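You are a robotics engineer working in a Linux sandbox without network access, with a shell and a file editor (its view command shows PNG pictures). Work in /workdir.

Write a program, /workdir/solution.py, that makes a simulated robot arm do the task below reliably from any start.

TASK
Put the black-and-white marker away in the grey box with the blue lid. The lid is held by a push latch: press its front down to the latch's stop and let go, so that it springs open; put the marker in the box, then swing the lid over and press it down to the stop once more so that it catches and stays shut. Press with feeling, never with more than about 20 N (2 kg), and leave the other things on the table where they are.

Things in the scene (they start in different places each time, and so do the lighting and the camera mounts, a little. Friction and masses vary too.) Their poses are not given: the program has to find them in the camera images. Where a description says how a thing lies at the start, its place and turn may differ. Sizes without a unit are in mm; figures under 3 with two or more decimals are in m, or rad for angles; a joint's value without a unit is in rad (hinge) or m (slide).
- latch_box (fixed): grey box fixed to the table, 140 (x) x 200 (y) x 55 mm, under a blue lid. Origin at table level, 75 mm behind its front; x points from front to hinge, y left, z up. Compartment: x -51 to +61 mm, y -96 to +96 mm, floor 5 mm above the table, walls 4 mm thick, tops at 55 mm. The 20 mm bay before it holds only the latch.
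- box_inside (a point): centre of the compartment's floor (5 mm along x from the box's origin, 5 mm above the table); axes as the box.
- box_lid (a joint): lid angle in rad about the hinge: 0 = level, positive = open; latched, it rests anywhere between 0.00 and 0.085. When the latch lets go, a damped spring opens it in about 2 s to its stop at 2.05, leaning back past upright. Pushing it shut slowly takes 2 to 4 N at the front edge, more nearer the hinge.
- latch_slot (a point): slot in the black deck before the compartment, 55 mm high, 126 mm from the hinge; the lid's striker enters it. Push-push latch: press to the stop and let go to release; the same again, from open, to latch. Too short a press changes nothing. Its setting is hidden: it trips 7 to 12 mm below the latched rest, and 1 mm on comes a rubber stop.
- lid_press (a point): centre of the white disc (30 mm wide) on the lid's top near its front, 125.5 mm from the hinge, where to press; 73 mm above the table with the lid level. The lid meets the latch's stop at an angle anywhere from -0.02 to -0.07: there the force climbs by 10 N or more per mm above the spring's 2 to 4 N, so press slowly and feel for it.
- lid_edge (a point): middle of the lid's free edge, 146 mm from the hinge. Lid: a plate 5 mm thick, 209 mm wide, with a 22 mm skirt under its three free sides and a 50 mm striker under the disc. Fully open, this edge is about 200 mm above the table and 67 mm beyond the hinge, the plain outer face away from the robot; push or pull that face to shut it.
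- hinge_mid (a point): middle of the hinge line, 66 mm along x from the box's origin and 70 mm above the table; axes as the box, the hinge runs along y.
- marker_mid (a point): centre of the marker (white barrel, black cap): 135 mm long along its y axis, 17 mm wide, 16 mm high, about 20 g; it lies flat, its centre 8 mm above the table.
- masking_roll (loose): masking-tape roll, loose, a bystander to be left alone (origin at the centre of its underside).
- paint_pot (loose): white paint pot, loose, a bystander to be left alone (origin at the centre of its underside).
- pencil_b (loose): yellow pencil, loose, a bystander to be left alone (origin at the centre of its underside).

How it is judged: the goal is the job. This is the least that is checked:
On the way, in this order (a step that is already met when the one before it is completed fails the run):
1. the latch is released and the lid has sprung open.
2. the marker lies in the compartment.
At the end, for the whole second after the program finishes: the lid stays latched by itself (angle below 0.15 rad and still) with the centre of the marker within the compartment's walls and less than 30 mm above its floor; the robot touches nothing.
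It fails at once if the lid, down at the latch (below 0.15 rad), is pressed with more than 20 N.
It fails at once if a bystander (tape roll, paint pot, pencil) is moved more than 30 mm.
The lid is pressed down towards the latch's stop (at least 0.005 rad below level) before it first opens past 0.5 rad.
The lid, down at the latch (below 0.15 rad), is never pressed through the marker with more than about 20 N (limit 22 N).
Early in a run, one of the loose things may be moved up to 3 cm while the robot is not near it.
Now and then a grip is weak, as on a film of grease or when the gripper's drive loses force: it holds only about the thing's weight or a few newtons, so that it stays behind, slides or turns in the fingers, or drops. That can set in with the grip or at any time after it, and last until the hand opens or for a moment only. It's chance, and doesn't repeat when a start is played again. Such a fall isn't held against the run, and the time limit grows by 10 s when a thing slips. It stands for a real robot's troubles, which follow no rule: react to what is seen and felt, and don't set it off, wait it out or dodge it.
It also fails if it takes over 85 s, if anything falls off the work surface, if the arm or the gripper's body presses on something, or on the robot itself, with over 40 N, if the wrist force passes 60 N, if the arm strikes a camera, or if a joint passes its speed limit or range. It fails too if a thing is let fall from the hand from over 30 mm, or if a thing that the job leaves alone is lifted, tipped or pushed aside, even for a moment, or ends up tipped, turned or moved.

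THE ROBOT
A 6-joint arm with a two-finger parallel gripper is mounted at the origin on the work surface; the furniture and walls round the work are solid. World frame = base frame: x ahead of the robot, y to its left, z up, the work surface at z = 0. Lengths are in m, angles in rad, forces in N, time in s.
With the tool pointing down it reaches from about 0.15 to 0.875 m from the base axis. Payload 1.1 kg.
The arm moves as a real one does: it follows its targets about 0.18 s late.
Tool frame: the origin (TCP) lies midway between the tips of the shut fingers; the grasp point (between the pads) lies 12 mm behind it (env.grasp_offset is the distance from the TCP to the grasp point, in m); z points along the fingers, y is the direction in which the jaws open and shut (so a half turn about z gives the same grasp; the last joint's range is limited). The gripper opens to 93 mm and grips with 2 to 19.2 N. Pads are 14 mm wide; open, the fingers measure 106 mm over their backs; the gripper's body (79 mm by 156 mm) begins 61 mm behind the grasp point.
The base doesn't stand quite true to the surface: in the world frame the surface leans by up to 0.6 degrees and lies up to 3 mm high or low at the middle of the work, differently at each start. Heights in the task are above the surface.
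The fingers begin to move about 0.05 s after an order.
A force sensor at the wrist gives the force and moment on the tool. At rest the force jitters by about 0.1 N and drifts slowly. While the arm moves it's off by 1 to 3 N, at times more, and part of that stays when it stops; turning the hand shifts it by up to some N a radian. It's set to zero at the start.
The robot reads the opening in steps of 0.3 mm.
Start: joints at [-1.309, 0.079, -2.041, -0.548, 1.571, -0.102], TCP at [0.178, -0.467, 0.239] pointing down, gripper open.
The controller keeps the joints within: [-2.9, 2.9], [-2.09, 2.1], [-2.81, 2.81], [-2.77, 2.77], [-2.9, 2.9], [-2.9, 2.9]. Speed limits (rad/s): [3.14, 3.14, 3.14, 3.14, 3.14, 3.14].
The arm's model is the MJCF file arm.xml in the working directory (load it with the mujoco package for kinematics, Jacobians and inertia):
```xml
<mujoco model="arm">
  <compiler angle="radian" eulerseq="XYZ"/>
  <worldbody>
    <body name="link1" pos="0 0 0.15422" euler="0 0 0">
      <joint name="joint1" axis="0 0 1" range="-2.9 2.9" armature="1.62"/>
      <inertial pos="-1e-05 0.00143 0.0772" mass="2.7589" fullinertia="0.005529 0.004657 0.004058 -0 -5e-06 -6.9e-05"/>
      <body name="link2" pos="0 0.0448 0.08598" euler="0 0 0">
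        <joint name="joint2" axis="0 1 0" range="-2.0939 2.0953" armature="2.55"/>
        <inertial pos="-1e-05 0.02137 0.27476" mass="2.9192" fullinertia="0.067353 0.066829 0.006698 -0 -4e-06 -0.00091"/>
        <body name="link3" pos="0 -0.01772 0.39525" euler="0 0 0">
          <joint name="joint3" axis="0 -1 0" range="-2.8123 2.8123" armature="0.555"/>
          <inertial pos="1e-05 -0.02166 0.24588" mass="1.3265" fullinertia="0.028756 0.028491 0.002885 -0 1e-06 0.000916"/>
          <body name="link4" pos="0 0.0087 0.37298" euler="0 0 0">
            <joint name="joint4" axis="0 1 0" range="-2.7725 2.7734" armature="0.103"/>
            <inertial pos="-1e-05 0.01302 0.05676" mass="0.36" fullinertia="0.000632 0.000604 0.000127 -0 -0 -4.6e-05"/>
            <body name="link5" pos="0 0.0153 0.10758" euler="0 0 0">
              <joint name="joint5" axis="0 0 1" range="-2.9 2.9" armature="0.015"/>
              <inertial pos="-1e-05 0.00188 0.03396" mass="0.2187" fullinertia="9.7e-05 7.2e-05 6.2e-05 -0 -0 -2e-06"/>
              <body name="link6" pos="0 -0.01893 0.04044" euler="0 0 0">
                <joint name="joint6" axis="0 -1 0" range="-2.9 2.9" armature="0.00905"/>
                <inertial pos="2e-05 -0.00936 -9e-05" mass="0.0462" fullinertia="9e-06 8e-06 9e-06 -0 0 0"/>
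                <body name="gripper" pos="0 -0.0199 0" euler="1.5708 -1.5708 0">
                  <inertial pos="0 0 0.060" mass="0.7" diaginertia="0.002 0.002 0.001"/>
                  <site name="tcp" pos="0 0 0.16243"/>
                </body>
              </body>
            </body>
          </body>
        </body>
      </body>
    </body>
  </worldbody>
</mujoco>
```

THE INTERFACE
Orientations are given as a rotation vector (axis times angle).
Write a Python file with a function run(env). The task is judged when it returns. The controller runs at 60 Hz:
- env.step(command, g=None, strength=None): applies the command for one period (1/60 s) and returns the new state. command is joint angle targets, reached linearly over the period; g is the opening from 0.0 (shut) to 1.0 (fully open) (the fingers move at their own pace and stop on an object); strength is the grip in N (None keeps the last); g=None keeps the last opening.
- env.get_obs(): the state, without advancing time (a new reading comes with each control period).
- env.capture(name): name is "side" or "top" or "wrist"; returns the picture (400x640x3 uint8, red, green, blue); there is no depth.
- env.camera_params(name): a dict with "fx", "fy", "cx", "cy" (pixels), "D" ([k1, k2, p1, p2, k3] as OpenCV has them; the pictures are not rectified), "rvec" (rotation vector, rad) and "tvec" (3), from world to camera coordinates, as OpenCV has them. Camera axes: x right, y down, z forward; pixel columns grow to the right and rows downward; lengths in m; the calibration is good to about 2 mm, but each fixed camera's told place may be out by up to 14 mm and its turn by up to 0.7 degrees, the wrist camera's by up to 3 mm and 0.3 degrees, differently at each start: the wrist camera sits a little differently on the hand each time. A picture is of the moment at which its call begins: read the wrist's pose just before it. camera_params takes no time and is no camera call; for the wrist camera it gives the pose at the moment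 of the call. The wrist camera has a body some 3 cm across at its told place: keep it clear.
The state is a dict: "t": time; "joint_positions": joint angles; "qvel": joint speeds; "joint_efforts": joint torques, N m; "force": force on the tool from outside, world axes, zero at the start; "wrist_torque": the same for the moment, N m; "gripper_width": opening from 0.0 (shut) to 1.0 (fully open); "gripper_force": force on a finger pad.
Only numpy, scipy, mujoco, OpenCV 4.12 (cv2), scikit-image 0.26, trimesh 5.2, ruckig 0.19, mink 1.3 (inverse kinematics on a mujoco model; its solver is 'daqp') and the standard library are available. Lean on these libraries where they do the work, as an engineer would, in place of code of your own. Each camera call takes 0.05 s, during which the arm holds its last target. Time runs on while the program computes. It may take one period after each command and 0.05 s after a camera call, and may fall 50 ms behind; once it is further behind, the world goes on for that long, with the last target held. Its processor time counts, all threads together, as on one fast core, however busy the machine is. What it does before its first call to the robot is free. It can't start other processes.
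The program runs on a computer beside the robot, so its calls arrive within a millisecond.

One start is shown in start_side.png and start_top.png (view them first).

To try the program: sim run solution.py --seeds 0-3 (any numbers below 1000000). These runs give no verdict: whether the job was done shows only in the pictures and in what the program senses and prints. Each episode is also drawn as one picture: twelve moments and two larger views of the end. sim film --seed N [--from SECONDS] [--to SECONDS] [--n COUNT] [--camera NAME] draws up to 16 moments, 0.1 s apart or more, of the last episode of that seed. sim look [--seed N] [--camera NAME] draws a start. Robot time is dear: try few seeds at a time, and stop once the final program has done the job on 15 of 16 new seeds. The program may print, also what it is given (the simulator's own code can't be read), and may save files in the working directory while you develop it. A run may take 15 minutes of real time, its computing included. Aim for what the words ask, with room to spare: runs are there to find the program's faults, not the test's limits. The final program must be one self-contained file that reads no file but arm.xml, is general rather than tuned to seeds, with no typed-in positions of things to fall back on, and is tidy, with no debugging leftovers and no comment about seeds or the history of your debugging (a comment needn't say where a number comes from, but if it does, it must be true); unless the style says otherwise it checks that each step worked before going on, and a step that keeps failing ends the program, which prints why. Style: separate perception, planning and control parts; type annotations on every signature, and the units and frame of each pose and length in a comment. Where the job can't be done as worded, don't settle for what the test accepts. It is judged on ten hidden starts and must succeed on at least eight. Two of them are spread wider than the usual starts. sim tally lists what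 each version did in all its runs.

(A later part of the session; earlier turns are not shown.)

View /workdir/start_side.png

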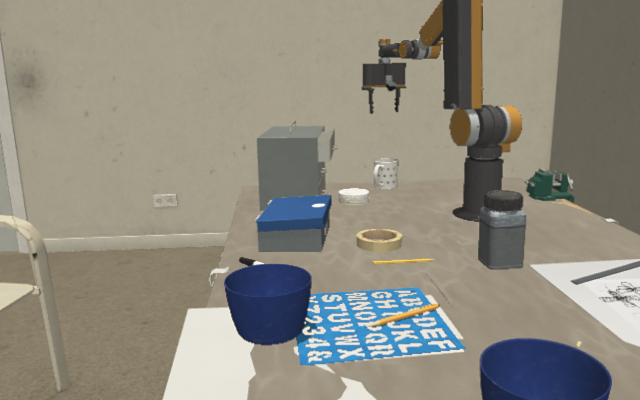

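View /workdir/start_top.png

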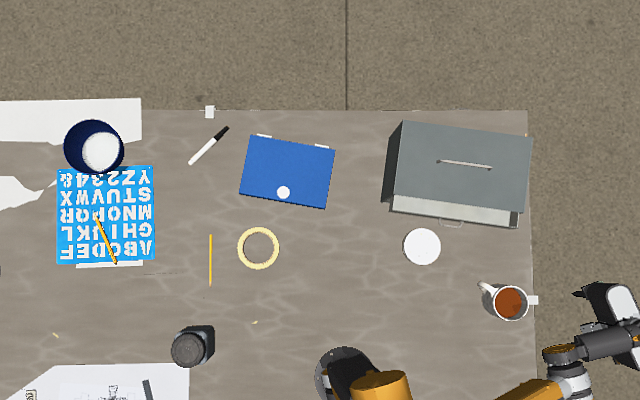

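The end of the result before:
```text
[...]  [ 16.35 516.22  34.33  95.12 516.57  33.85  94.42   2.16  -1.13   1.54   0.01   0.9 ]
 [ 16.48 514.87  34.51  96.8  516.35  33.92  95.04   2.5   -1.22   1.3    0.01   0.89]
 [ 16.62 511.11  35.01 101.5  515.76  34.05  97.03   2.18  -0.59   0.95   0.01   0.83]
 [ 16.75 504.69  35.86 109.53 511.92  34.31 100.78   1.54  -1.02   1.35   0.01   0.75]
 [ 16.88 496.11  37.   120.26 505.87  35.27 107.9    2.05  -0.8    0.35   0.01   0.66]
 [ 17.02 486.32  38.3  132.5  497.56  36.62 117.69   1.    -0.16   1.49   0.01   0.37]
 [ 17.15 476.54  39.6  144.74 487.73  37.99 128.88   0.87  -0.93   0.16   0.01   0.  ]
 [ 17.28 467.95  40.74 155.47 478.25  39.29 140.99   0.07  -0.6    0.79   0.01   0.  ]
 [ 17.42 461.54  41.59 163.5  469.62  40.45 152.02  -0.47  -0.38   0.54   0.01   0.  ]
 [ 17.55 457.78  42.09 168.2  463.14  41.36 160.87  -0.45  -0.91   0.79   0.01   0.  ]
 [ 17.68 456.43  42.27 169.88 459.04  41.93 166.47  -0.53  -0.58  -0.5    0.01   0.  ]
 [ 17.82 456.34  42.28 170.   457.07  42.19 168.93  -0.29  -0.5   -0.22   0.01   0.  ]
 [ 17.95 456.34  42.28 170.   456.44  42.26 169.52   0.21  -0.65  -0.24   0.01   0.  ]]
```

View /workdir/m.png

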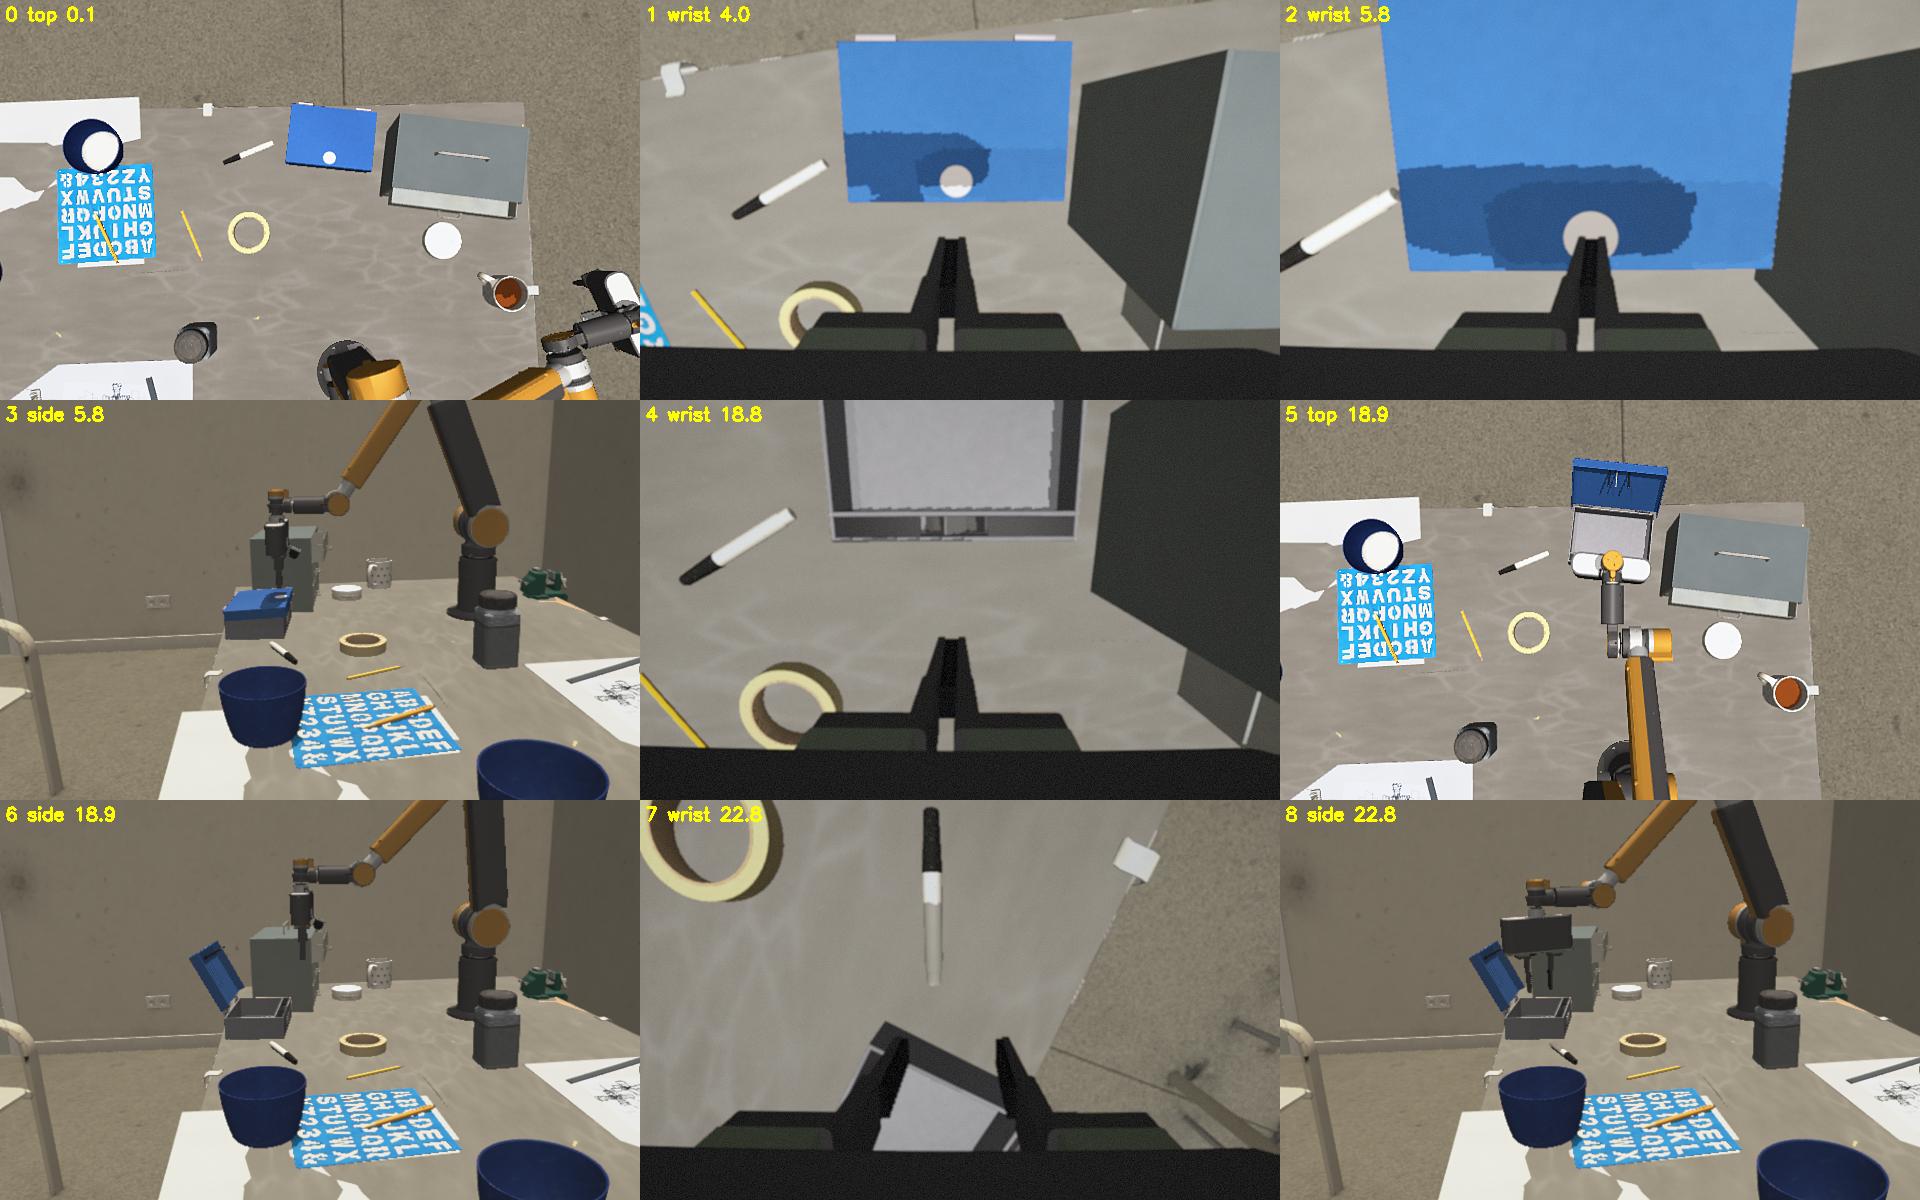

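```bash
cd /workdir; cat > solution.py <<'E'
"""Open the push-latch box, put the marker in it and latch the lid again.

Units are m, rad, N and s throughout. Frames:
  world  the robot's base: x ahead, y left, z up, the table near z = 0.
  box    origin on the table under the box, x from its front to the hinge, y left, z up.
  tool   origin at the TCP, z along the fingers, y along the jaws, x towards the wrist camera.
"""
from __future__ import annotations

import itertools
from collections import deque
from collections.abc import Callable, Iterator
from typing import Any, NamedTuple

import cv2
import mink
import mujoco
import numpy as np
import ruckig
from scipy.spatial.transform import Rotation

Array = np.ndarray
# A pose of the TCP: x, y, z (m, world), then yaw, roll, pitch (rad, intrinsic Z-X-Y from
# the world's axes). With all three angles zero the tool points down and its x axis ahead.
Pose = np.ndarray

# Box and lid (m, box frame, unless noted).
HINGE_X, HINGE_Z = 0.066, 0.070
BOX_FRONT, BOX_BACK, BOX_SIDE, WALL_TOP = -0.075, 0.065, 0.100, 0.055
INSIDE_FRONT, INSIDE_BACK, INSIDE_SIDE, FLOOR_Z = -0.051, 0.061, 0.096, 0.005
LID_LENGTH, LID_WIDTH, LID_SKIRT = 0.146, 0.209, 0.022
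LID_FACE = 0.003  # m, from the hinge line to the lid's outer face
DISC_ARM, DISC_WIDTH = 0.1255, 0.030  # m, from the hinge to the disc; the disc's diameter
DISC_REST_Z = 0.078  # m, world: middle of the disc's range of heights when latched
LID_OPEN = 2.05  # rad about the hinge

# Marker (m).
MARKER_LENGTH, MARKER_WIDTH, CAP_LENGTH = 0.135, 0.017, 0.047
MARKER_Z = 0.008  # m, height of its axis above what it lies on

UP = np.array([0.0, 0.0, 1.0, 0.0, 0.0, 0.0])  # change of a pose per m of world z


class StepFailed(Exception):
    """A step of the job did not work; the message says why."""


class Box(NamedTuple):
    origin: Array  # m, world
    yaw: float  # rad, of the box's x axis about world z

    def to_world(self, points: Array | list) -> Array:
        """Points (m) from the box frame to the world frame."""
        return Rotation.from_euler("z", self.yaw).apply(points) + self.origin

    def from_world(self, points: Array) -> Array:
        """Points (m) from the world frame to the box frame."""
        return Rotation.from_euler("z", -self.yaw).apply(points - self.origin)

    def pose(self, x: float, z: float) -> Pose:
        """World pose, pointing down and square to the box, at (x, 0, z) (m, box frame)."""
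        return np.r_[self.to_world([x, 0.0, z]), self.yaw, 0.0, 0.0]


class Marker(NamedTuple):
    centre: Array  # m, world
    axis: Array  # unit vector from cap to barrel, world
    flat: bool  # lies on the table or the box's floor, not propped up on something


def heading(vector: Array) -> float:
    """Direction (rad about z) of a vector's horizontal part."""
    return float(np.arctan2(vector[1], vector[0]))


def level_axis(yaw: float) -> Array:
    """Horizontal unit vector with the given heading (rad)."""
    return np.array([np.cos(yaw), np.sin(yaw), 0.0])


def unit(vector: Array) -> Array:
    return vector / np.linalg.norm(vector)


def nearest_turn(angle: float, reference: float, period: float) -> float:
    """The angle (rad) plus that number of periods which brings it nearest the reference."""
    return angle + period * round((reference - angle) / period)


def tool_axes(pose: Pose) -> Array:
    """Rotation matrix from the tool frame to the world frame."""
    return Rotation.from_euler("ZXY", pose[3:]).as_matrix() * [1.0, -1.0, -1.0]


# ======================================================================================
# Perception
# ======================================================================================

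class View:
    """An RGB picture with the camera's calibration and pose at that moment."""

    def __init__(self, params: dict[str, Any], image: Array) -> None:
        self.image = image
        self.hsv = cv2.cvtColor(image, cv2.COLOR_RGB2HSV)
        self.matrix = np.array([[params["fx"], 0.0, params["cx"]],
                                [0.0, params["fy"], params["cy"]], [0.0, 0.0, 1.0]])
        self.distortion = np.asarray(params["D"], float)
        self.rvec = np.array(params["rvec"], float)  # rad, world to camera
        self.tvec = np.array(params["tvec"], float)  # m, world to camera
        self.rotation = cv2.Rodrigues(self.rvec)[0]
        self.eye = -self.rotation.T @ self.tvec  # m, world

    def on_plane(self, pixels: Array, z: float) -> Array:
        """Points (m, world) at which the pixels' rays meet the level plane at z (m, world)."""
        flat = cv2.undistortPoints(np.asarray(pixels, float).reshape(-1, 1, 2),
                                   self.matrix, self.distortion)[:, 0]
        rays = np.c_[flat, np.ones(len(flat))] @ self.rotation
        return self.eye + rays * (z - self.eye[2]) / rays[:, 2:]

    def patch(self, layer: Array, origin: Array, yaw: float, along: Array, across: Array) -> Array:
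        """A layer of the picture sampled on a level grid through origin (m, world).

        Rows lie at the distances `along` (m) the heading yaw (rad), columns `across` (m) it.
        """
        grid = (origin + along[:, None, None] * level_axis(yaw)
                + across[None, :, None] * level_axis(yaw + np.pi / 2))
        pixels = cv2.projectPoints(grid.reshape(-1, 3), self.rvec, self.tvec,
                                   self.matrix, self.distortion)[0]
        pixels = pixels.reshape(len(along), len(across), 2).astype(np.float32)
        return cv2.remap(layer, pixels, None, cv2.INTER_LINEAR).astype(float)

    def rectangle(self, contour: Array, z: float) -> tuple[Array, float, float, float]:
        """Centre (m, world), length, width (m) and lengthwise heading (rad) of an outline at z."""
        points = self.on_plane(contour, z)[:, :2].astype(np.float32)
        centre, (a, b), degrees = cv2.minAreaRect(points)
        return np.r_[centre, z], max(a, b), min(a, b), np.radians(degrees + (90 if b > a else 0))

    def lid_blue(self) -> Array:
        return cv2.inRange(self.hsv, (100, 100, 45), (122, 255, 255))


class Sighting(NamedTuple):
    """The marker in one picture, projected on the plane of a marker lying on the table."""
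    neck: Array  # m, world: where cap and barrel meet
    yaw: float  # rad, world: heading from cap to barrel
    eye: Array  # m, world: the camera

    def lying_flat(self) -> Marker:
        axis = level_axis(self.yaw)
        return Marker(self.neck + (MARKER_LENGTH / 2 - CAP_LENGTH) * axis, axis, True)


def outlines(mask: Array, least_area: float) -> list[Array]:
    """Outlines (pixels) in a mask that enclose at least the given number of pixels."""
    found = cv2.findContours(mask.astype(np.uint8), cv2.RETR_LIST, cv2.CHAIN_APPROX_NONE)[0]
    return [contour for contour in found if cv2.contourArea(contour) >= least_area]


def find_shut_box(view: View) -> Box | None:
    """The box, from a blue rectangle of the shut lid's size with the disc near one long side."""
    blue = view.lid_blue()
    for contour in outlines(blue, 1000):
        centre, length, width, yaw = view.rectangle(contour, DISC_REST_Z)
        if abs(length - LID_WIDTH) > 0.02 or abs(width - LID_LENGTH) > 0.015:
            continue
        hull = cv2.fillConvexPoly(np.zeros_like(blue), cv2.convexHull(contour), 255)
        holes = cv2.morphologyEx(hull & ~blue, cv2.MORPH_OPEN, np.ones((5, 5), np.uint8))
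        for hole in outlines(holes, 40):
            disc, long, short, _ = view.rectangle(hole, DISC_REST_Z)
            box_yaw = nearest_turn(yaw + np.pi / 2, heading(centre - disc), np.pi)
            expected = centre - (DISC_ARM - LID_LENGTH / 2) * level_axis(box_yaw)
            if (short > 0.7 * DISC_WIDTH and long < 1.4 * DISC_WIDTH
                    and np.linalg.norm(disc - expected) < 0.012):
                origin = disc + (DISC_ARM - HINGE_X) * level_axis(box_yaw)
                return Box(origin * [1.0, 1.0, 0.0], box_yaw)
    return None


def lid_is_open(view: View, box: Box) -> bool:
    """Whether a picture from above the box shows its compartment free of the lid."""
    cover = view.patch(view.lid_blue(), box.to_world([0.0, 0.0, WALL_TOP]), box.yaw,
                       np.linspace(-0.04, 0.04, 20), np.linspace(-0.08, 0.08, 20))
    return bool(np.mean(cover > 0) < 0.15)


def neck_candidates(view: View) -> Iterator[tuple[Array, float]]:
    """Necks (m, world) and headings (rad) suggested by blobs shaped like the cap or barrel."""
    value, whiteness = view.hsv[..., 2].copy(), view.image.min(axis=2)
    blobs = [(value < level, CAP_LENGTH, 1.0) for level in (32, 42, 55, 75)]
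    blobs += [(whiteness > level, MARKER_LENGTH - CAP_LENGTH, -1.0)
              for level in (110, 140, 170, 200)]
    for mask, size, side in blobs:
        for contour in outlines(mask, 25):
            centre, length, width, yaw = view.rectangle(contour, MARKER_Z)
            if 0.65 * size < length < 1.3 * size and 0.007 < width < 0.024:
                for way in (yaw, yaw + np.pi):
                    yield centre + side * length / 2 * level_axis(way), way


def marker_likeness(view: View, neck: Array, yaw: float) -> float:
    """Contrast (grey levels) of a pale barrel running on from a black cap; 0 if there is none."""
    cap = view.patch(view.image, neck, yaw, np.linspace(-0.030, -0.006, 7), np.zeros(1))
    strip = view.patch(view.image, neck, yaw, np.linspace(0.006, 0.070, 17),
                       np.linspace(-0.014, 0.014, 15))
    black = np.percentile(cap.max(axis=2), 80)
    barrel = strip[:, 6:9].mean(axis=1)
    pale = np.percentile(barrel.min(axis=1), 10)
    tint = np.median(np.ptp(barrel, axis=1) / (barrel.max(axis=1) + 1.0))
    if black > 70 or pale < max(2.5 * black, 60.0) or tint > 0.3:
        return 0.0
    grey = strip.mean(axis=2)
    sides = np.minimum(np.ptp(grey[:, :7], axis=1), np.ptp(grey[:, 8:], axis=1))
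    return float(np.percentile(sides, 30) * (1.0 - 2.5 * black / pale))


def refine_sighting(view: View, neck: Array, yaw: float) -> Sighting:
    """Centre the neck (m, world) on the cap's end and turn yaw (rad) along the barrel's edges."""
    steps = np.linspace(-0.012, 0.012, 49)  # m
    line = view.patch(view.image, neck, yaw, steps, np.linspace(-0.003, 0.003, 5)).mean(axis=(1, 2))
    rise = np.maximum(np.gradient(line), 1e-3) ** 2
    neck = neck + np.average(steps, weights=rise) * level_axis(yaw)
    cap = view.patch(view.image, neck, yaw, np.linspace(-0.014, -0.004, 6), steps).mean(axis=(0, 2))
    darkness = np.maximum((min(cap[0], cap[-1]) + cap.min()) / 2 - cap, 1e-3)
    neck = neck + np.average(steps, weights=darkness) * level_axis(yaw + np.pi / 2)

    def sharpness(way: float) -> float:
        strip = view.patch(view.image, neck, way, np.linspace(0.004, 0.082, 14), steps[::2] * 1.2)
        return float(np.sum(np.abs(np.diff(strip.mean(axis=2), axis=1)).mean(axis=0) ** 2))

    ways = yaw + np.linspace(-0.07, 0.07, 15)
    scores = np.array([sharpness(way) for way in ways])
    weights = np.maximum(scores - np.median(scores), 1e-6)
    return Sighting(neck, float(np.average(ways, weights=weights)), view.eye)


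def sight_marker(view: View) -> Sighting | None:
    """The most marker-like thing within the arm's reach in a picture."""
    scored = [(marker_likeness(view, neck, yaw), neck, yaw) for neck, yaw in neck_candidates(view)
              if 0.15 < np.linalg.norm(neck) < 0.875]
    score, neck, yaw = max(scored, key=lambda entry: entry[0], default=(0.0, None, None))
    return refine_sighting(view, neck, yaw) if score > 4.0 else None


def fuse_sightings(first: Sighting, second: Sighting) -> Marker | None:
    """The marker in space from a sighting on either side of it; None if they disagree."""
    pair = (first, second)
    rays = [unit(s.neck - s.eye) for s in pair]
    depths = np.linalg.lstsq(np.c_[rays[0], -rays[1]], second.eye - first.eye, rcond=None)[0]
    ends = [s.eye + depth * ray for s, depth, ray in zip(pair, depths, rays)]
    neck = np.mean(ends, axis=0)
    axis = np.cross(*[unit(np.cross(ray, level_axis(s.yaw))) for s, ray in zip(pair, rays)])
    if (np.linalg.norm(ends[0] - ends[1]) > 0.006 or not -0.02 < neck[2] < 0.10
            or np.linalg.norm(axis) < 0.18 or np.cos(first.yaw - second.yaw) < 0.5):
        return None
    axis = unit(axis) * np.sign(axis @ level_axis(first.yaw))
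    centre = neck + (MARKER_LENGTH / 2 - CAP_LENGTH) * axis
    if centre[2] > 0.026 or abs(axis[2]) > 0.25:
        return Marker(centre, axis, False)
    flats = [s.lying_flat() for s in pair]
    return Marker((flats[0].centre + flats[1].centre) / 2, unit(flats[0].axis + flats[1].axis), True)


def find_bystanders(view: View, marker: Marker) -> Array:
    """Points (m, world) on things near the marker that are yellower than the table (tape, pencil)."""
    yellowness = cv2.blur(cv2.cvtColor(view.image, cv2.COLOR_RGB2LAB)[..., 2], (3, 3))
    rows, columns = np.nonzero(yellowness[::2, ::2] > np.median(yellowness) + 12)
    if len(rows) == 0:
        return np.empty((0, 3))
    points = np.vstack([view.on_plane(2 * np.c_[columns, rows], z) for z in (0.005, 0.022)])
    return points[np.linalg.norm(points - marker.centre, axis=1) < 0.08]


def find_tall_clutter(view: View) -> Array:
    """Points (m, world) round the large dark things (bowls, bottle) in the top camera's picture."""
    rims = [view.on_plane(contour[::3], 0.085) for contour in outlines(view.hsv[..., 2] < 90, 500)]
    return np.vstack([np.empty((0, 3))]
                     + [rim * [1.0, 1.0, share] for rim in rims for share in (0.6, 1.1)])


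# ======================================================================================
# Planning
# ======================================================================================

TRAVEL_Z = 0.25  # m, world: TCP height that clears everything on the table and the open lid
CARRY_Z = 0.095  # m, world: TCP height that takes the marker over the box's walls
OVER_DISC_Z = 0.097  # m, world: TCP height just clear of the latched lid
TIP_GAP = 0.0025  # m, from the table to the fingertips in a grasp
RELEASE_OPENING = 0.028  # m, between the pads
PLACE_X = -0.008  # m, box frame: where the marker is laid
PLACE_LEAN = 0.14  # rad: the hand leans away from the open lid while it is in the box


class Grasp(NamedTuple):
    pose: Pose  # world
    opening: float  # m, between the pads on the way down
    overhang: float  # m, tool x of the marker's centre


def box_points(box: Box) -> Array:
    """Points (m, world) on the box's walls and its open lid."""
    xs, ys = np.linspace(BOX_FRONT, BOX_BACK, 19), np.linspace(-BOX_SIDE, BOX_SIDE, 26)
    plan = [*itertools.product((BOX_FRONT, INSIDE_FRONT, INSIDE_BACK, BOX_BACK), ys),
            *itertools.product(xs, (-BOX_SIDE, -INSIDE_SIDE, INSIDE_SIDE, BOX_SIDE))]
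    walls = [(x, y, z) for x, y in plan for z in (WALL_TOP / 3, WALL_TOP)]
    lid = [lid_point(LID_OPEN, arm, out) + [0.0, y, 0.0]
           for arm in np.linspace(0.0, LID_LENGTH, 12) for out in (LID_FACE, -LID_SKIRT)
           for y in np.linspace(-LID_WIDTH / 2, LID_WIDTH / 2, 12 if out > 0 else 2)]
    return box.to_world(np.vstack([walls, lid]))


def lid_point(angle: float, arm: float, out: float) -> Array:
    """Point (m, box frame) `arm` along and `out` above (m) the lid at an angle (rad)."""
    return np.array([HINGE_X - arm * np.cos(angle) + out * np.sin(angle), 0.0,
                     HINGE_Z + arm * np.sin(angle) + out * np.cos(angle)])


def crowding(pose: Pose, opening: float, obstacles: Array) -> float:
    """By how much (m, summed over its parts) the hand lacks room among points (m, world)."""
    half = opening / 2
    parts = (  # centre, half size, room wanted (m, tool frame)
        ((0.0, 0.0, -0.015), (0.008, half + 0.008, 0.015), 0.008),  # fingertips
        ((0.0, 0.0, -0.052), (0.013, half + 0.012, 0.022), 0.008),  # fingers
        ((-0.010, 0.0, -0.123), (0.048, 0.078, 0.050), 0.015),  # body
        ((0.066, 0.007, -0.143), (0.016, 0.016, 0.016), 0.025),  # wrist camera
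    )
    local = (obstacles - pose[:3]) @ tool_axes(pose)
    local = local[np.abs(local[:, :2]).max(axis=1) < 0.11]
    lack = 0.0
    for centre, size, room in parts:
        gaps = (np.abs(local - centre) - size).max(axis=1)
        lack += room - gaps.min(initial=room)
    return lack


def plan_grasp(marker: Marker, box: Box, obstacles: Array) -> Grasp:
    """The most central and upright grasp that leaves room among the obstacles (m, world)."""
    bearing = heading(marker.centre)
    nearest = nearest_turn(heading(marker.axis), bearing, np.pi)
    yaws = [yaw for yaw in (nearest, nearest - np.pi, nearest + np.pi) if abs(yaw - bearing) < 2.4]
    options = []
    for yaw, shift, roll, opening in itertools.product(
            yaws, (0.0, -0.01, 0.01, -0.02, 0.02, -0.032, 0.032),
            (0.0, -0.1, 0.1, -0.2, 0.2), (0.040, 0.030)):
        forward = marker.axis * np.sign(marker.axis @ level_axis(yaw))
        pitch = np.clip(-np.arcsin(forward[2]), -0.6, 0.6)
        pose = np.r_[marker.centre + shift * forward, yaw, roll, pitch]
        pose[:3] += (MARKER_Z - TIP_GAP) * tool_axes(pose)[:, 2]
        turning = abs(yaw - box.yaw) + abs(place_yaw(box, yaw) - yaw)
        cost = (crowding(pose, opening, obstacles) + crowding(approach(pose), opening, obstacles)
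                + 0.15 * abs(shift) + 0.8 * abs(roll) * opening - 0.2 * opening + 0.0005 * turning)
        options.append((cost, Grasp(pose, opening, -shift)))
    return min(options, key=lambda option: option[0])[1]


def approach(pose: Pose) -> Pose:
    """The world pose drawn back along the fingers to carrying height, by 50 mm at least."""
    fingers = tool_axes(pose)[:, 2]
    return np.r_[pose[:3] + fingers * max(CARRY_Z - pose[2], 0.05) / fingers[2], pose[3:]]


def at_height(pose: Pose, z: float) -> Pose:
    """The world pose moved straight up or down to z (m, world)."""
    return pose + (z - pose[2]) * UP


def place_yaw(box: Box, yaw: float) -> float:
    """The hand's yaw (rad, world) nearest the given one that lays the marker along the box."""
    return nearest_turn(box.yaw + np.pi / 2, np.clip(yaw, box.yaw - 2.0, box.yaw + 2.0), np.pi)


def plan_place(box: Box, grasp: Grasp) -> Pose:
    """World pose at which the held marker lies lengthwise on the compartment's floor."""
    yaw = place_yaw(box, grasp.pose[3])
    position = box.to_world([PLACE_X, 0.0, FLOOR_Z + TIP_GAP]) - grasp.overhang * level_axis(yaw)
    return np.r_[position, yaw, -PLACE_LEAN * np.sign(yaw - box.yaw), 0.0]


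def plan_route(start: Pose, goal: Pose, box: Box, obstacles: Array) -> list[Pose]:
    """World poses to the goal: straight if there is room, else in front of the lid or over it."""
    ahead = max(box.from_world(start[:3])[0] + 0.03, 0.0)  # m, box x
    front = start[:3] - ahead * level_axis(box.yaw)
    routes = ([goal], [np.r_[front, goal[3:]], goal], [np.r_[front, start[3:]], goal],
              [at_height(start, TRAVEL_Z), at_height(goal, TRAVEL_Z), goal])

    def cost(route: list[Pose]) -> float:
        poses = np.vstack([np.linspace(a, b, 12) for a, b in zip([start, *route], route)])
        return max(crowding(pose, 0.04, obstacles) for pose in poses) + 0.001 * len(route)

    return min(routes, key=cost)


def plan_stereo(target: Array, yaw: float) -> list[Pose]:
    """Two world poses that show a target (m, world) from either side of the heading yaw (rad)."""
    middle = (target - 0.035 * level_axis(yaw)) * [1.0, 1.0, 0.0]
    middle = unit(middle) * np.clip(np.linalg.norm(middle), 0.25, 0.77)
    return [at_height(np.r_[middle + side * level_axis(yaw + np.pi / 2), yaw, 0.0, 0.0], TRAVEL_Z)
            for side in (-0.05, 0.05)]


def closing_pose(box: Box, share: float) -> Pose:
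    """World pose of the shut fingers on the lid's outer face: 0 = lid open, 1 = nearly shut."""
    last = np.arcsin((OVER_DISC_Z - HINGE_Z - LID_FACE) / DISC_ARM)
    x, _, z = lid_point(LID_OPEN + share * (last - LID_OPEN),
                        DISC_ARM - 0.005 * (1.0 - share), LID_FACE)
    return box.pose(x, z)


def lies_inside(marker: Marker, box: Box) -> bool:
    x, y, _ = box.from_world(marker.centre)
    return bool(marker.flat and INSIDE_FRONT < x < INSIDE_BACK and abs(y) < INSIDE_SIDE)


# ======================================================================================
# Control
# ======================================================================================

PERIOD = 1 / 60  # s
FULL_OPENING = 0.093  # m
GRIP = 14.0  # N
KNOCK = 12.0  # N: change of the wrist force that stops a move
SETTLE = 0.35  # s, for the arm to catch up with its target


class Blocked(StepFailed):
    """The hand met a force that stopped its move."""


class Robot:
    """Guarded Cartesian motion, the gripper and the cameras."""

    def __init__(self, env: Any) -> None:
        model = mujoco.MjModel.from_xml_path("arm.xml")
        self.commanded, self.sensed = mink.Configuration(model), mink.Configuration(model)
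        self.task = mink.FrameTask("tcp", "site", position_cost=1.0, orientation_cost=0.3)
        self.limits = [mink.ConfigurationLimit(model), mink.VelocityLimit(
            model, {model.joint(i).name: 2.4 for i in range(model.njnt)})]
        self.env = env
        self.state = env.get_obs()
        self.commanded.update(self.state["joint_positions"])
        self.forces = deque([self.state["force"]], maxlen=3)  # N, world
        tcp = self.commanded.get_transform_frame_to_world("tcp", "site")
        angles = Rotation.from_matrix(tcp.rotation().as_matrix() * [1, -1, -1]).as_euler("ZXY")
        self.target: Pose = np.r_[tcp.translation(), angles]  # world
        self.jaws = 0.0  # m, ordered opening
        self.carrying = False

    def force(self) -> Array:
        """Smoothed force on the tool (N, world)."""
        return np.mean(self.forces, axis=0)

    def position(self) -> Array:
        """Measured place of the TCP (m, world)."""
        self.sensed.update(self.state["joint_positions"])
        return self.sensed.get_transform_frame_to_world("tcp", "site").translation()

    def holds_marker(self) -> bool:
        return 0.5 < self.state["gripper_width"] * FULL_OPENING / MARKER_WIDTH < 1.4

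    def look(self, camera: str) -> View:
        params = self.env.camera_params(camera)
        return View(params, self.env.capture(camera))

    def step(self, pose: Pose) -> None:
        """Order a world pose for one period, and notice if a carried marker is gone."""
        self.task.set_target(mink.SE3.from_rotation_and_translation(
            mink.SO3.from_matrix(tool_axes(pose)), pose[:3]))
        velocity = mink.solve_ik(self.commanded, [self.task], PERIOD, "daqp",
                                 damping=1e-5, limits=self.limits)
        self.commanded.integrate_inplace(velocity, PERIOD)
        self.state = self.env.step(self.commanded.q, self.jaws / FULL_OPENING, GRIP)
        self.forces.append(self.state["force"])
        self.target = pose
        if self.carrying and not self.holds_marker():
            self.carrying = False
            raise StepFailed("the marker slipped out of the fingers")

    def wait(self, seconds: float = SETTLE) -> None:
        for _ in range(round(seconds / PERIOD)):
            self.step(self.target)

    def set_jaws(self, opening: float) -> None:
        """Order an opening (m) and wait until the fingers have stopped."""
        self.jaws = opening
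        self.wait(0.15)
        for _ in range(15):
            before = self.state["gripper_width"]
            self.wait(0.1)
            if abs(self.state["gripper_width"] - before) < 0.005:
                return

    def follow(self, path: Callable[[float], Pose], speed: float, guard: float = KNOCK) -> None:
        """Run along world poses path(0..1) at up to speed (m/s), unless a force (N) stops it."""
        steps = np.diff([path(share) for share in np.linspace(0.0, 1.0, 9)], axis=0)
        length = np.linalg.norm(steps[:, :3], axis=1).sum() + 1e-5  # m
        turn = np.linalg.norm(steps[:, 3:], axis=1).sum() + 1e-4  # rad
        order = ruckig.InputParameter(1)
        order.current_position, order.target_position = [0.0], [1.0]
        order.max_velocity = [min(speed / length, 1.5 / turn)]
        order.max_acceleration = [min(0.9 / length, 4.0 / turn)]
        order.max_jerk = [8.0 * order.max_acceleration[0]]
        timing = ruckig.Trajectory(1)
        ruckig.Ruckig(1).calculate(order, timing)
        before = self.force()
        for tick in range(int(timing.duration / PERIOD) + 1):
            self.step(path(timing.at_time(min((tick + 1) * PERIOD, timing.duration))[0][0]))
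            if np.linalg.norm(self.force() - before) > guard and (
                    np.linalg.norm(self.force()) > np.linalg.norm(before)):
                self.target = np.r_[self.position(), self.target[3:]]
                raise Blocked(f"the hand met something at {self.target[:3].round(3)} m")

    def move(self, goal: Pose, speed: float = 0.35, guard: float = KNOCK) -> None:
        """Go straight to a world pose at up to speed (m/s), unless a force (N) stops it."""
        start = self.target
        self.follow(lambda share: start + share * (goal - start), speed, guard)

    def rise(self) -> None:
        """Draw the fingers out of wherever they are and go up to travelling height."""
        if self.target[2] < CARRY_Z - 0.02:
            self.move(approach(self.target), 0.2)
        self.move(at_height(self.target, TRAVEL_Z))

    def resting_force(self) -> Array:
        """Let the arm settle and return the mean force (N, world) that it then reads."""
        self.wait(0.25)
        readings = []
        for _ in range(3):
            self.wait(0.05)
            readings.append(self.force())
        return np.mean(readings, axis=0)

    def feel_down(self, lowest: float, speed: float, push: float, zero: Array) -> bool:
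        """Sink at speed (m/s) towards z = lowest (m, world); true once pushed back (N over zero)."""
        while self.target[2] > lowest:
            felt = self.force() - zero
            if felt[2] > push or np.linalg.norm(felt) > KNOCK:
                return True
            self.step(self.target - speed * PERIOD * UP)
        return False


# ======================================================================================
# The job
# ======================================================================================

class Job:
    """The steps of the task, each checked and tried again if it did not work."""

    def __init__(self, robot: Robot) -> None:
        self.robot = robot
        for _ in range(3):
            overview = robot.look("top")
            box, sighting = find_shut_box(overview), sight_marker(overview)
            if box is not None and sighting is not None:
                break
        else:
            raise StepFailed(f"the top camera shows no {'box' if box is None else 'marker'}")
        self.box = box
        self.marker = sighting.lying_flat()  # best guess so far
        self.clutter = find_tall_clutter(overview)  # m, world

    def look_at_box(self) -> View:
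        self.robot.move(self.box.pose(HINGE_X - DISC_ARM + 0.015, TRAVEL_Z))
        self.robot.wait()
        return self.robot.look("wrist")

    def measure_box(self) -> None:
        for _ in range(3):
            box = find_shut_box(self.look_at_box())
            if box is not None:
                self.box = box
                return
        raise StepFailed("the wrist camera shows no shut box")

    def press_and_let_go(self, push: float) -> None:
        """From just over the disc, press until the force has risen by push (N); then withdraw."""
        robot = self.robot
        zero = robot.resting_force()
        if not (robot.feel_down(0.079, 0.012, push, zero)
                or robot.feel_down(0.054, 0.0025, push, zero)):
            print("The latch's stop was not felt.")
        robot.wait(0.1)
        robot.move(at_height(robot.target, OVER_DISC_Z), 0.04)
        robot.move(self.box.pose(HINGE_X - LID_LENGTH - 0.025, 0.165), 0.12)

    def open_lid(self) -> None:
        for push in (7.0, 9.0, 10.0):
            self.robot.move(self.box.pose(HINGE_X - DISC_ARM, OVER_DISC_Z), 0.2)
            self.press_and_let_go(push)
            for _ in range(4):
                view = self.look_at_box()
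                if lid_is_open(view, self.box):
                    return
                if find_shut_box(view) is not None:
                    break
            else:
                raise StepFailed("the lid stays half open")
        raise StepFailed("the latch did not let go")

    def inspect(self, guess: Marker) -> tuple[Marker, View] | None:
        """Measure the marker near a guess with two wrist pictures, aiming again if need be."""
        robot = self.robot
        for _ in range(2):
            bearing = heading(guess.centre)
            wanted = np.clip(robot.target[3], bearing - 0.8, bearing + 0.8)
            poses = plan_stereo(guess.centre, nearest_turn(heading(guess.axis), wanted, np.pi))
            seen = []
            for pose in sorted(poses, key=lambda p: np.linalg.norm(p[:3] - robot.target[:3])):
                robot.move(pose)
                robot.wait()
                view = robot.look("wrist")
                sighting = sight_marker(view)
                if sighting is not None:
                    seen.append((sighting, view))
            if not seen:
                return None
            marker = fuse_sightings(seen[0][0], seen[1][0]) if len(seen) == 2 else None
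            if marker is not None:
                return marker, seen[-1][1]
            guess = seen[-1][0].lying_flat()
        return guess, seen[-1][1]

    def marker_guesses(self) -> Iterator[Marker]:
        """Where to look: the last known place, the compartment, then what the top camera shows."""
        yield self.marker
        yield Marker(self.box.origin, level_axis(self.box.yaw + np.pi / 2), True)
        aside = heading(self.box.origin) - 0.8  # rad, world: takes the arm out of the picture
        self.robot.move(at_height(np.r_[0.35 * level_axis(aside), aside, 0.0, 0.0], TRAVEL_Z))
        sighting = sight_marker(self.robot.look("top"))
        if sighting is not None:
            yield sighting.lying_flat()

    def locate_marker(self) -> View:
        """Update the marker's pose and return a wrist picture that shows it."""
        for guess in self.marker_guesses():
            found = self.inspect(guess)
            if found is not None:
                self.marker, view = found
                return view
        raise StepFailed("the marker is nowhere to be seen")

    def pick(self, grasp: Grasp, obstacles: Array) -> None:
        robot = self.robot
        robot.jaws = grasp.opening
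        for pose in plan_route(robot.target, approach(grasp.pose), self.box, obstacles):
            robot.move(pose)
        if self.marker.flat:
            dip = (grasp.opening / 2 + 0.007) * abs(np.sin(grasp.pose[4]))  # m, of the lower tip
            robot.move(at_height(grasp.pose, 0.009 + dip), 0.08, 7.0)
            if not robot.feel_down(-0.012, 0.006, 2.0, robot.resting_force()):
                raise StepFailed("the table was not felt beside the marker")
            robot.move(at_height(robot.target, robot.position()[2] + max(TIP_GAP - dip, 0.0005)))
            robot.wait(0.15)
        else:
            robot.move(grasp.pose - 0.003 * UP, 0.05, 7.0)
            robot.wait()
        robot.set_jaws(0.0)
        if not robot.holds_marker():
            raise StepFailed("the fingers did not close on the marker")
        robot.carrying = True
        robot.move(approach(robot.target), 0.15)

    def lay_level(self, goal: Pose, side: float) -> None:
        """Lay down a marker that hangs askew by pivoting it on its low end to the goal (world).

        That end is touching the floor; side is its direction from the fingers along tool x (+-1).
        """
        robot = self.robot
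        arm = MARKER_LENGTH / 2
        tilt = np.arcsin(np.clip((robot.target[2] + 0.004 - goal[2]) / arm, 0.0, 1.0))
        along = np.r_[side * level_axis(goal[3]), 0.0, 0.0, 0.0]

        def arc(share: float) -> Pose:
            angle = tilt * (1.0 - share)
            return goal + arm * (1.0 - np.cos(angle)) * along + max(arm * np.sin(angle), 0.008) * UP

        robot.move(robot.target + 0.006 * UP)
        robot.move(at_height(arc(0.0), robot.target[2]), 0.08)
        robot.move(arc(0.0), 0.03)
        robot.follow(arc, 0.05)

    def place(self, grasp: Grasp, obstacles: Array) -> None:
        robot = self.robot
        goal = plan_place(self.box, grasp)
        for pose in plan_route(robot.target, approach(goal), self.box, obstacles):
            robot.move(pose, 0.25)
        robot.wait(0.2)
        moment = np.array(robot.state["wrist_torque"])  # N m, world
        try:
            robot.move(goal + 0.008 * UP, 0.06, 5.0)
        except Blocked:
            twist = (robot.state["wrist_torque"] - moment) @ tool_axes(goal)[:, 1]
            self.lay_level(goal, 1.0 if twist > 0 else -1.0)
        if not robot.feel_down(goal[2] - 0.014, 0.006, 2.0, robot.resting_force()):
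            raise StepFailed("the box's floor was not felt")
        robot.move(at_height(robot.target, robot.position()[2] + 0.0015))

    def let_go(self) -> None:
        """Open the fingers and rise; a marker still held in the air is first set down."""
        robot = self.robot
        held, robot.carrying = robot.carrying, False
        if held and robot.target[2] > 0.025:
            robot.feel_down(0.0, 0.015, 3.0, robot.resting_force())
            robot.move(at_height(robot.target, robot.position()[2] + 0.001))
        robot.set_jaws(max(robot.jaws, RELEASE_OPENING))
        self.marker = Marker(robot.position(), level_axis(robot.target[3]), True)
        robot.rise()

    def stow_marker(self) -> None:
        view = self.locate_marker()
        for _ in range(4):
            obstacles = np.vstack([box_points(self.box), self.clutter,
                                   find_bystanders(view, self.marker)])
            grasp = plan_grasp(self.marker, self.box, obstacles)
            try:
                self.pick(grasp, obstacles)
                self.place(grasp, obstacles)
            except StepFailed as trouble:
                print(f"At {self.robot.state['t']:.1f} s {trouble}.")
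            self.let_go()
            view = self.locate_marker()
            if lies_inside(self.marker, self.box):
                return
        raise StepFailed("the marker could not be laid in the box")

    def shut_lid(self) -> None:
        robot, box = self.robot, self.box
        robot.jaws = 0.0
        first = closing_pose(box, 0.0)
        behind = box.pose(lid_point(LID_OPEN, LID_LENGTH, LID_FACE)[0] + 0.028, first[2])
        for push in (6.0, 8.0, 8.0):
            robot.move(at_height(behind, TRAVEL_Z))
            robot.move(behind, 0.2)
            robot.move(first, 0.08)
            robot.follow(lambda share: closing_pose(box, share), 0.09)
            self.press_and_let_go(push)
            if any(find_shut_box(self.look_at_box()) is not None for _ in range(2)):
                return
        raise StepFailed("the latch did not catch")


def run(env: Any) -> None:
    cv2.setNumThreads(1)
    robot = Robot(env)
    try:
        job = Job(robot)
        job.measure_box()
        job.open_lid()
        job.stow_marker()
        job.shut_lid()
    except StepFailed as trouble:
        print(f"Stopped: {trouble}.")
        robot.wait()
    else:
        print("Done: the marker is in the box and the lid is latched.")
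E
cat > tail.txt <<'E'

import pickle as _pk, time as _tm, os as _os
_run=run
class _Env:
    def __init__(s,e): s.e=e;s.P=[];s.L=[]
    def __getattr__(s,k): return getattr(s.e,k)
    def capture(s,n):
        c=s.e.camera_params(n);im=s.e.capture(n);s.P.append((s.e.get_obs()['t'],n,c,im));return im
    def step(s,q,g,st):
        g,st=_hook(s,g,st)
        o=s.e.step(q,g,st);r=_R[0];s.L.append(np.r_[o['t'],r.target[:3],r.position(),o['force'],o['gripper_width']*93,o['gripper_force'],o['wrist_torque']]);return o
def _hook(s,g,st): return g,st
_R=[]
_i=Robot.__init__
def _init(s,e): _i(s,e);_R[:]=[s]
Robot.__init__=_init
def _tr(o,n,show=lambda r:r):
    f=o[n] if isinstance(o,dict) else getattr(o,n)
    def w(*a,**k):
        t=_R[0].state['t'];i=len(_R[0].env.L);r=f(*a,**k);L=np.array(_R[0].env.L[i:])
        print(f"{t:.1f}-{_R[0].state['t']:.1f}",n,show(r),'pk %.1f'%np.linalg.norm(L[:,7:10],axis=1).max() if len(L) else '');return r
    if isinstance(o,dict): o[n]=w
    else: setattr(o,n,w)
_tr(globals(),'fuse_sightings',lambda r:r and (r.centre,r.axis,r.flat,'box',_J[0].box.from_world(r.centre)));_tr(globals(),'plan_grasp',lambda r:tuple(r))
_J=[];_j=Job.__init__
def _ji(s,r): _J[:]=[s];_j(s,r)
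Job.__init__=_ji
for _n in ['press_and_let_go','pick','place','lay_level','shut_lid']:_tr(Job,_n,lambda r:'')
def run(env):
    np.set_printoptions(precision=3,suppress=True,linewidth=200)
    e=_Env(env)
    try:_run(e)
    finally:
        n='d/r_%d.pkl'%(int(abs(e.P[0][2]['tvec'][0])*1e7)%10000);print(n,_J[0].box);_pk.dump((e.P,np.array(e.L)),open(n,'wb'))
E
cat > t0.py <<'E'
import solution as S,pickle,cv2,numpy as np,time,glob
cv2.setNumThreads(1);np.set_printoptions(precision=4,suppress=True)
P,L=pickle.load(open('d/p1.pkl','rb'))
for i in list(range(1,13)):
    v=S.View(P[0][2],cv2.imread(f'pics/look_{i}.png')[:,:,::-1].copy());t=time.time()
    b=S.find_shut_box(v);s=S.sight_marker(v);c=S.find_tall_clutter(v);t1=time.time()
    sc=sorted([(round(S.marker_likeness(v,n,y)),int(1000*np.linalg.norm(n-s.neck))) for n,y in S.neck_candidates(v)])[::-1]
    g=S.plan_grasp(s.lying_flat(),b,np.vstack([c,S.box_points(b)]))
    print(i,b.origin,round(b.yaw,2),s.neck,len(c),[x for x in sc if x[0]],tuple(g),round(t1-t,2),round(time.time()-t1,2))
for t,n,c,im in P:
    if n=='side':continue
    v=S.View(c,im);s=S.sight_marker(v);print(n,S.find_shut_box(v),s and (s.neck,s.yaw,S.marker_likeness(v,s.neck,s.yaw)))
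E
python t0.py
```

```text
1 [0.5061 0.0308 0.    ] -0.28 [0.4627 0.2599 0.008 ] 948 [(51, 1), (50, 1), (49, 2), (49, 1), (39, 1), (39, 1), (1, 44), (1, 44), (1, 43), (1, 43)] (array([ 0.4758,  0.2441,  0.0025, -0.8793,  0.    , -0.    ]), 0.04, -0.0) 0.03 0.06
2 [0.5321 0.0824 0.    ] 0.17 [0.5084 0.307  0.008 ] 1166 [(61, 0), (60, 1), (60, 1), (59, 0), (59, 0), (54, 2), (48, 1), (1, 45), (1, 45), (1, 44), (1, 44)] (array([ 0.5255,  0.2958,  0.0025, -0.5826,  0.    , -0.    ]), 0.04, -0.0) 0.03 0.06
3 [0.5143 0.127  0.    ] -0.21 [0.5723 0.38   0.008 ] 1220 [(64, 1), (64, 1), (48, 4), (48, 2), (48, 2), (48, 2), (48, 0), (1, 45), (1, 45), (1, 45), (1, 45)] (array([ 0.5865,  0.3948,  0.0025,  0.8053,  0.    , -0.    ]), 0.04, -0.0) 0.04 0.05
4 [0.5438 0.0767 0.    ] -0.0 [0.4346 0.408  0.008 ] 1128 [(48, 2), (47, 1), (40, 0), (19, 0), (17, 0), (17, 0), (1, 43), (1, 43), (1, 41), (1, 41)] (array([0.4168, 0.3978, 0.0025, 0.5201, 0.    , 0.    ]), 0.04, -0.0) 0.03 0.05
5 [0.529  0.1454 0.    ] -0.21 [0.5583 0.3804 0.008 ] 1170 [(68, 2), (67, 1), (66, 0), (60, 1), (37, 2), (32, 1)] (array([0.5379, 0.3784, 0.0025, 0.0996, 0.    , 0.    ]), 0.04, -0.0) 0.04 0.06
6 [0.571 0.029 0.   ] -0.13 [0.5327 0.2567 0.008 ] 1346 [(60, 2), (60, 1), (58, 1), (58, 1), (24, 0)] (array([ 0.54  ,  0.2375,  0.0025, -1.2063,  0.    , -0.    ]), 0.04, -0.0) 0.05 0.08
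7 [0.5768 0.1588 0.    ] -0.13 [-0.0673 -0.4805  0.008 ] 1336 [(86, 0), (43, 969), (43, 968), (42, 969), (39, 1), (27, 967), (27, 967)] (array([-0.0625, -0.5005,  0.0026, -1.3884,  0.2   , -0.    ]), 0.04, -0.0) 0.03 0.05
8 [0.5676 0.0441 0.    ] -0.16 [0.48   0.3052 0.008 ] 1178 [(68, 1), (67, 1), (67, 1), (24, 1), (24, 1), (24, 1), (24, 1), (1, 46), (1, 46), (1, 46), (1, 43)] (array([ 0.4818,  0.3256,  0.0025, -1.6589,  0.    ,  0.    ]), 0.04, -0.0) 0.03 0.06
9 [0.5337 0.2613 0.    ] 0.11 [0.3718 0.3048 0.008 ] 1214 [(56, 1), (55, 1), (55, 1), (47, 0), (46, 1), (1, 45), (1, 44), (1, 43)] (array([ 0.3661,  0.3245,  0.0025, -1.2884,  0.    ,  0.    ]), 0.04, -0.0) 0.06 0.09
10 [0.5283 0.042  0.    ] 0.07 [0.4551 0.3767 0.008 ] 1166 [(68, 1), (67, 1), (65, 0), (65, 0), (64, 2), (62, 1040), (26, 1), (1, 42), (1, 41), (1, 41)] (array([ 0.4609,  0.3571,  0.0025, -1.2846,  0.    , -0.    ]), 0.04, -0.0) 0.04 0.07
11 [0.5004 0.0896 0.    ] -0.18 [0.4758 0.2893 0.008 ] 1232 [(33, 1), (32, 1), (32, 1), (31, 2)] (array([ 0.4575,  0.2986,  0.0025, -0.472 ,  0.    ,  0.    ]), 0.04, -0.0) 0.03 0.07
12 [0.5433 0.0797 0.    ] -0.27 [0.4513 0.2947 0.008 ] 982 [(69, 2), (68, 2), (66, 2), (66, 2), (26, 1), (17, 1), (12, 1), (1, 46), (1, 45), (1, 45), (1, 43)] (array([ 0.4482,  0.3149,  0.0025, -1.418 ,  0.    ,  0.    ]), 0.04, -0.0) 0.03 0.06
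top Box(origin=array([0.571, 0.029, 0.   ]), yaw=np.float64(-0.1324255520461355)) (array([0.5327, 0.2567, 0.008 ]), 5.076871890380066, 58.94146734748724)
wrist Box(origin=array([0.5752, 0.0268, 0.    ]), yaw=np.float64(-0.13196309412284357)) (array([0.5093, 0.2733, 0.008 ]), 5.079265860218869, 36.20253164556962)
wrist Box(origin=array([0.5735, 0.0265, 0.    ]), yaw=np.float64(-0.1279176192689584)) (array([0.5084, 0.2755, 0.008 ]), 5.081057262459872, 36.13619204691222)
wrist None (array([0.5089, 0.2727, 0.008 ]), 5.080815671721198, 41.50458715596329)
top None (array([0.507 , 0.2688, 0.008 ]), 5.077562311859942, 59.09969599427754)
wrist None (array([0.5082, 0.2741, 0.008 ]), 5.085093509920072, 7.753846153846155)
```

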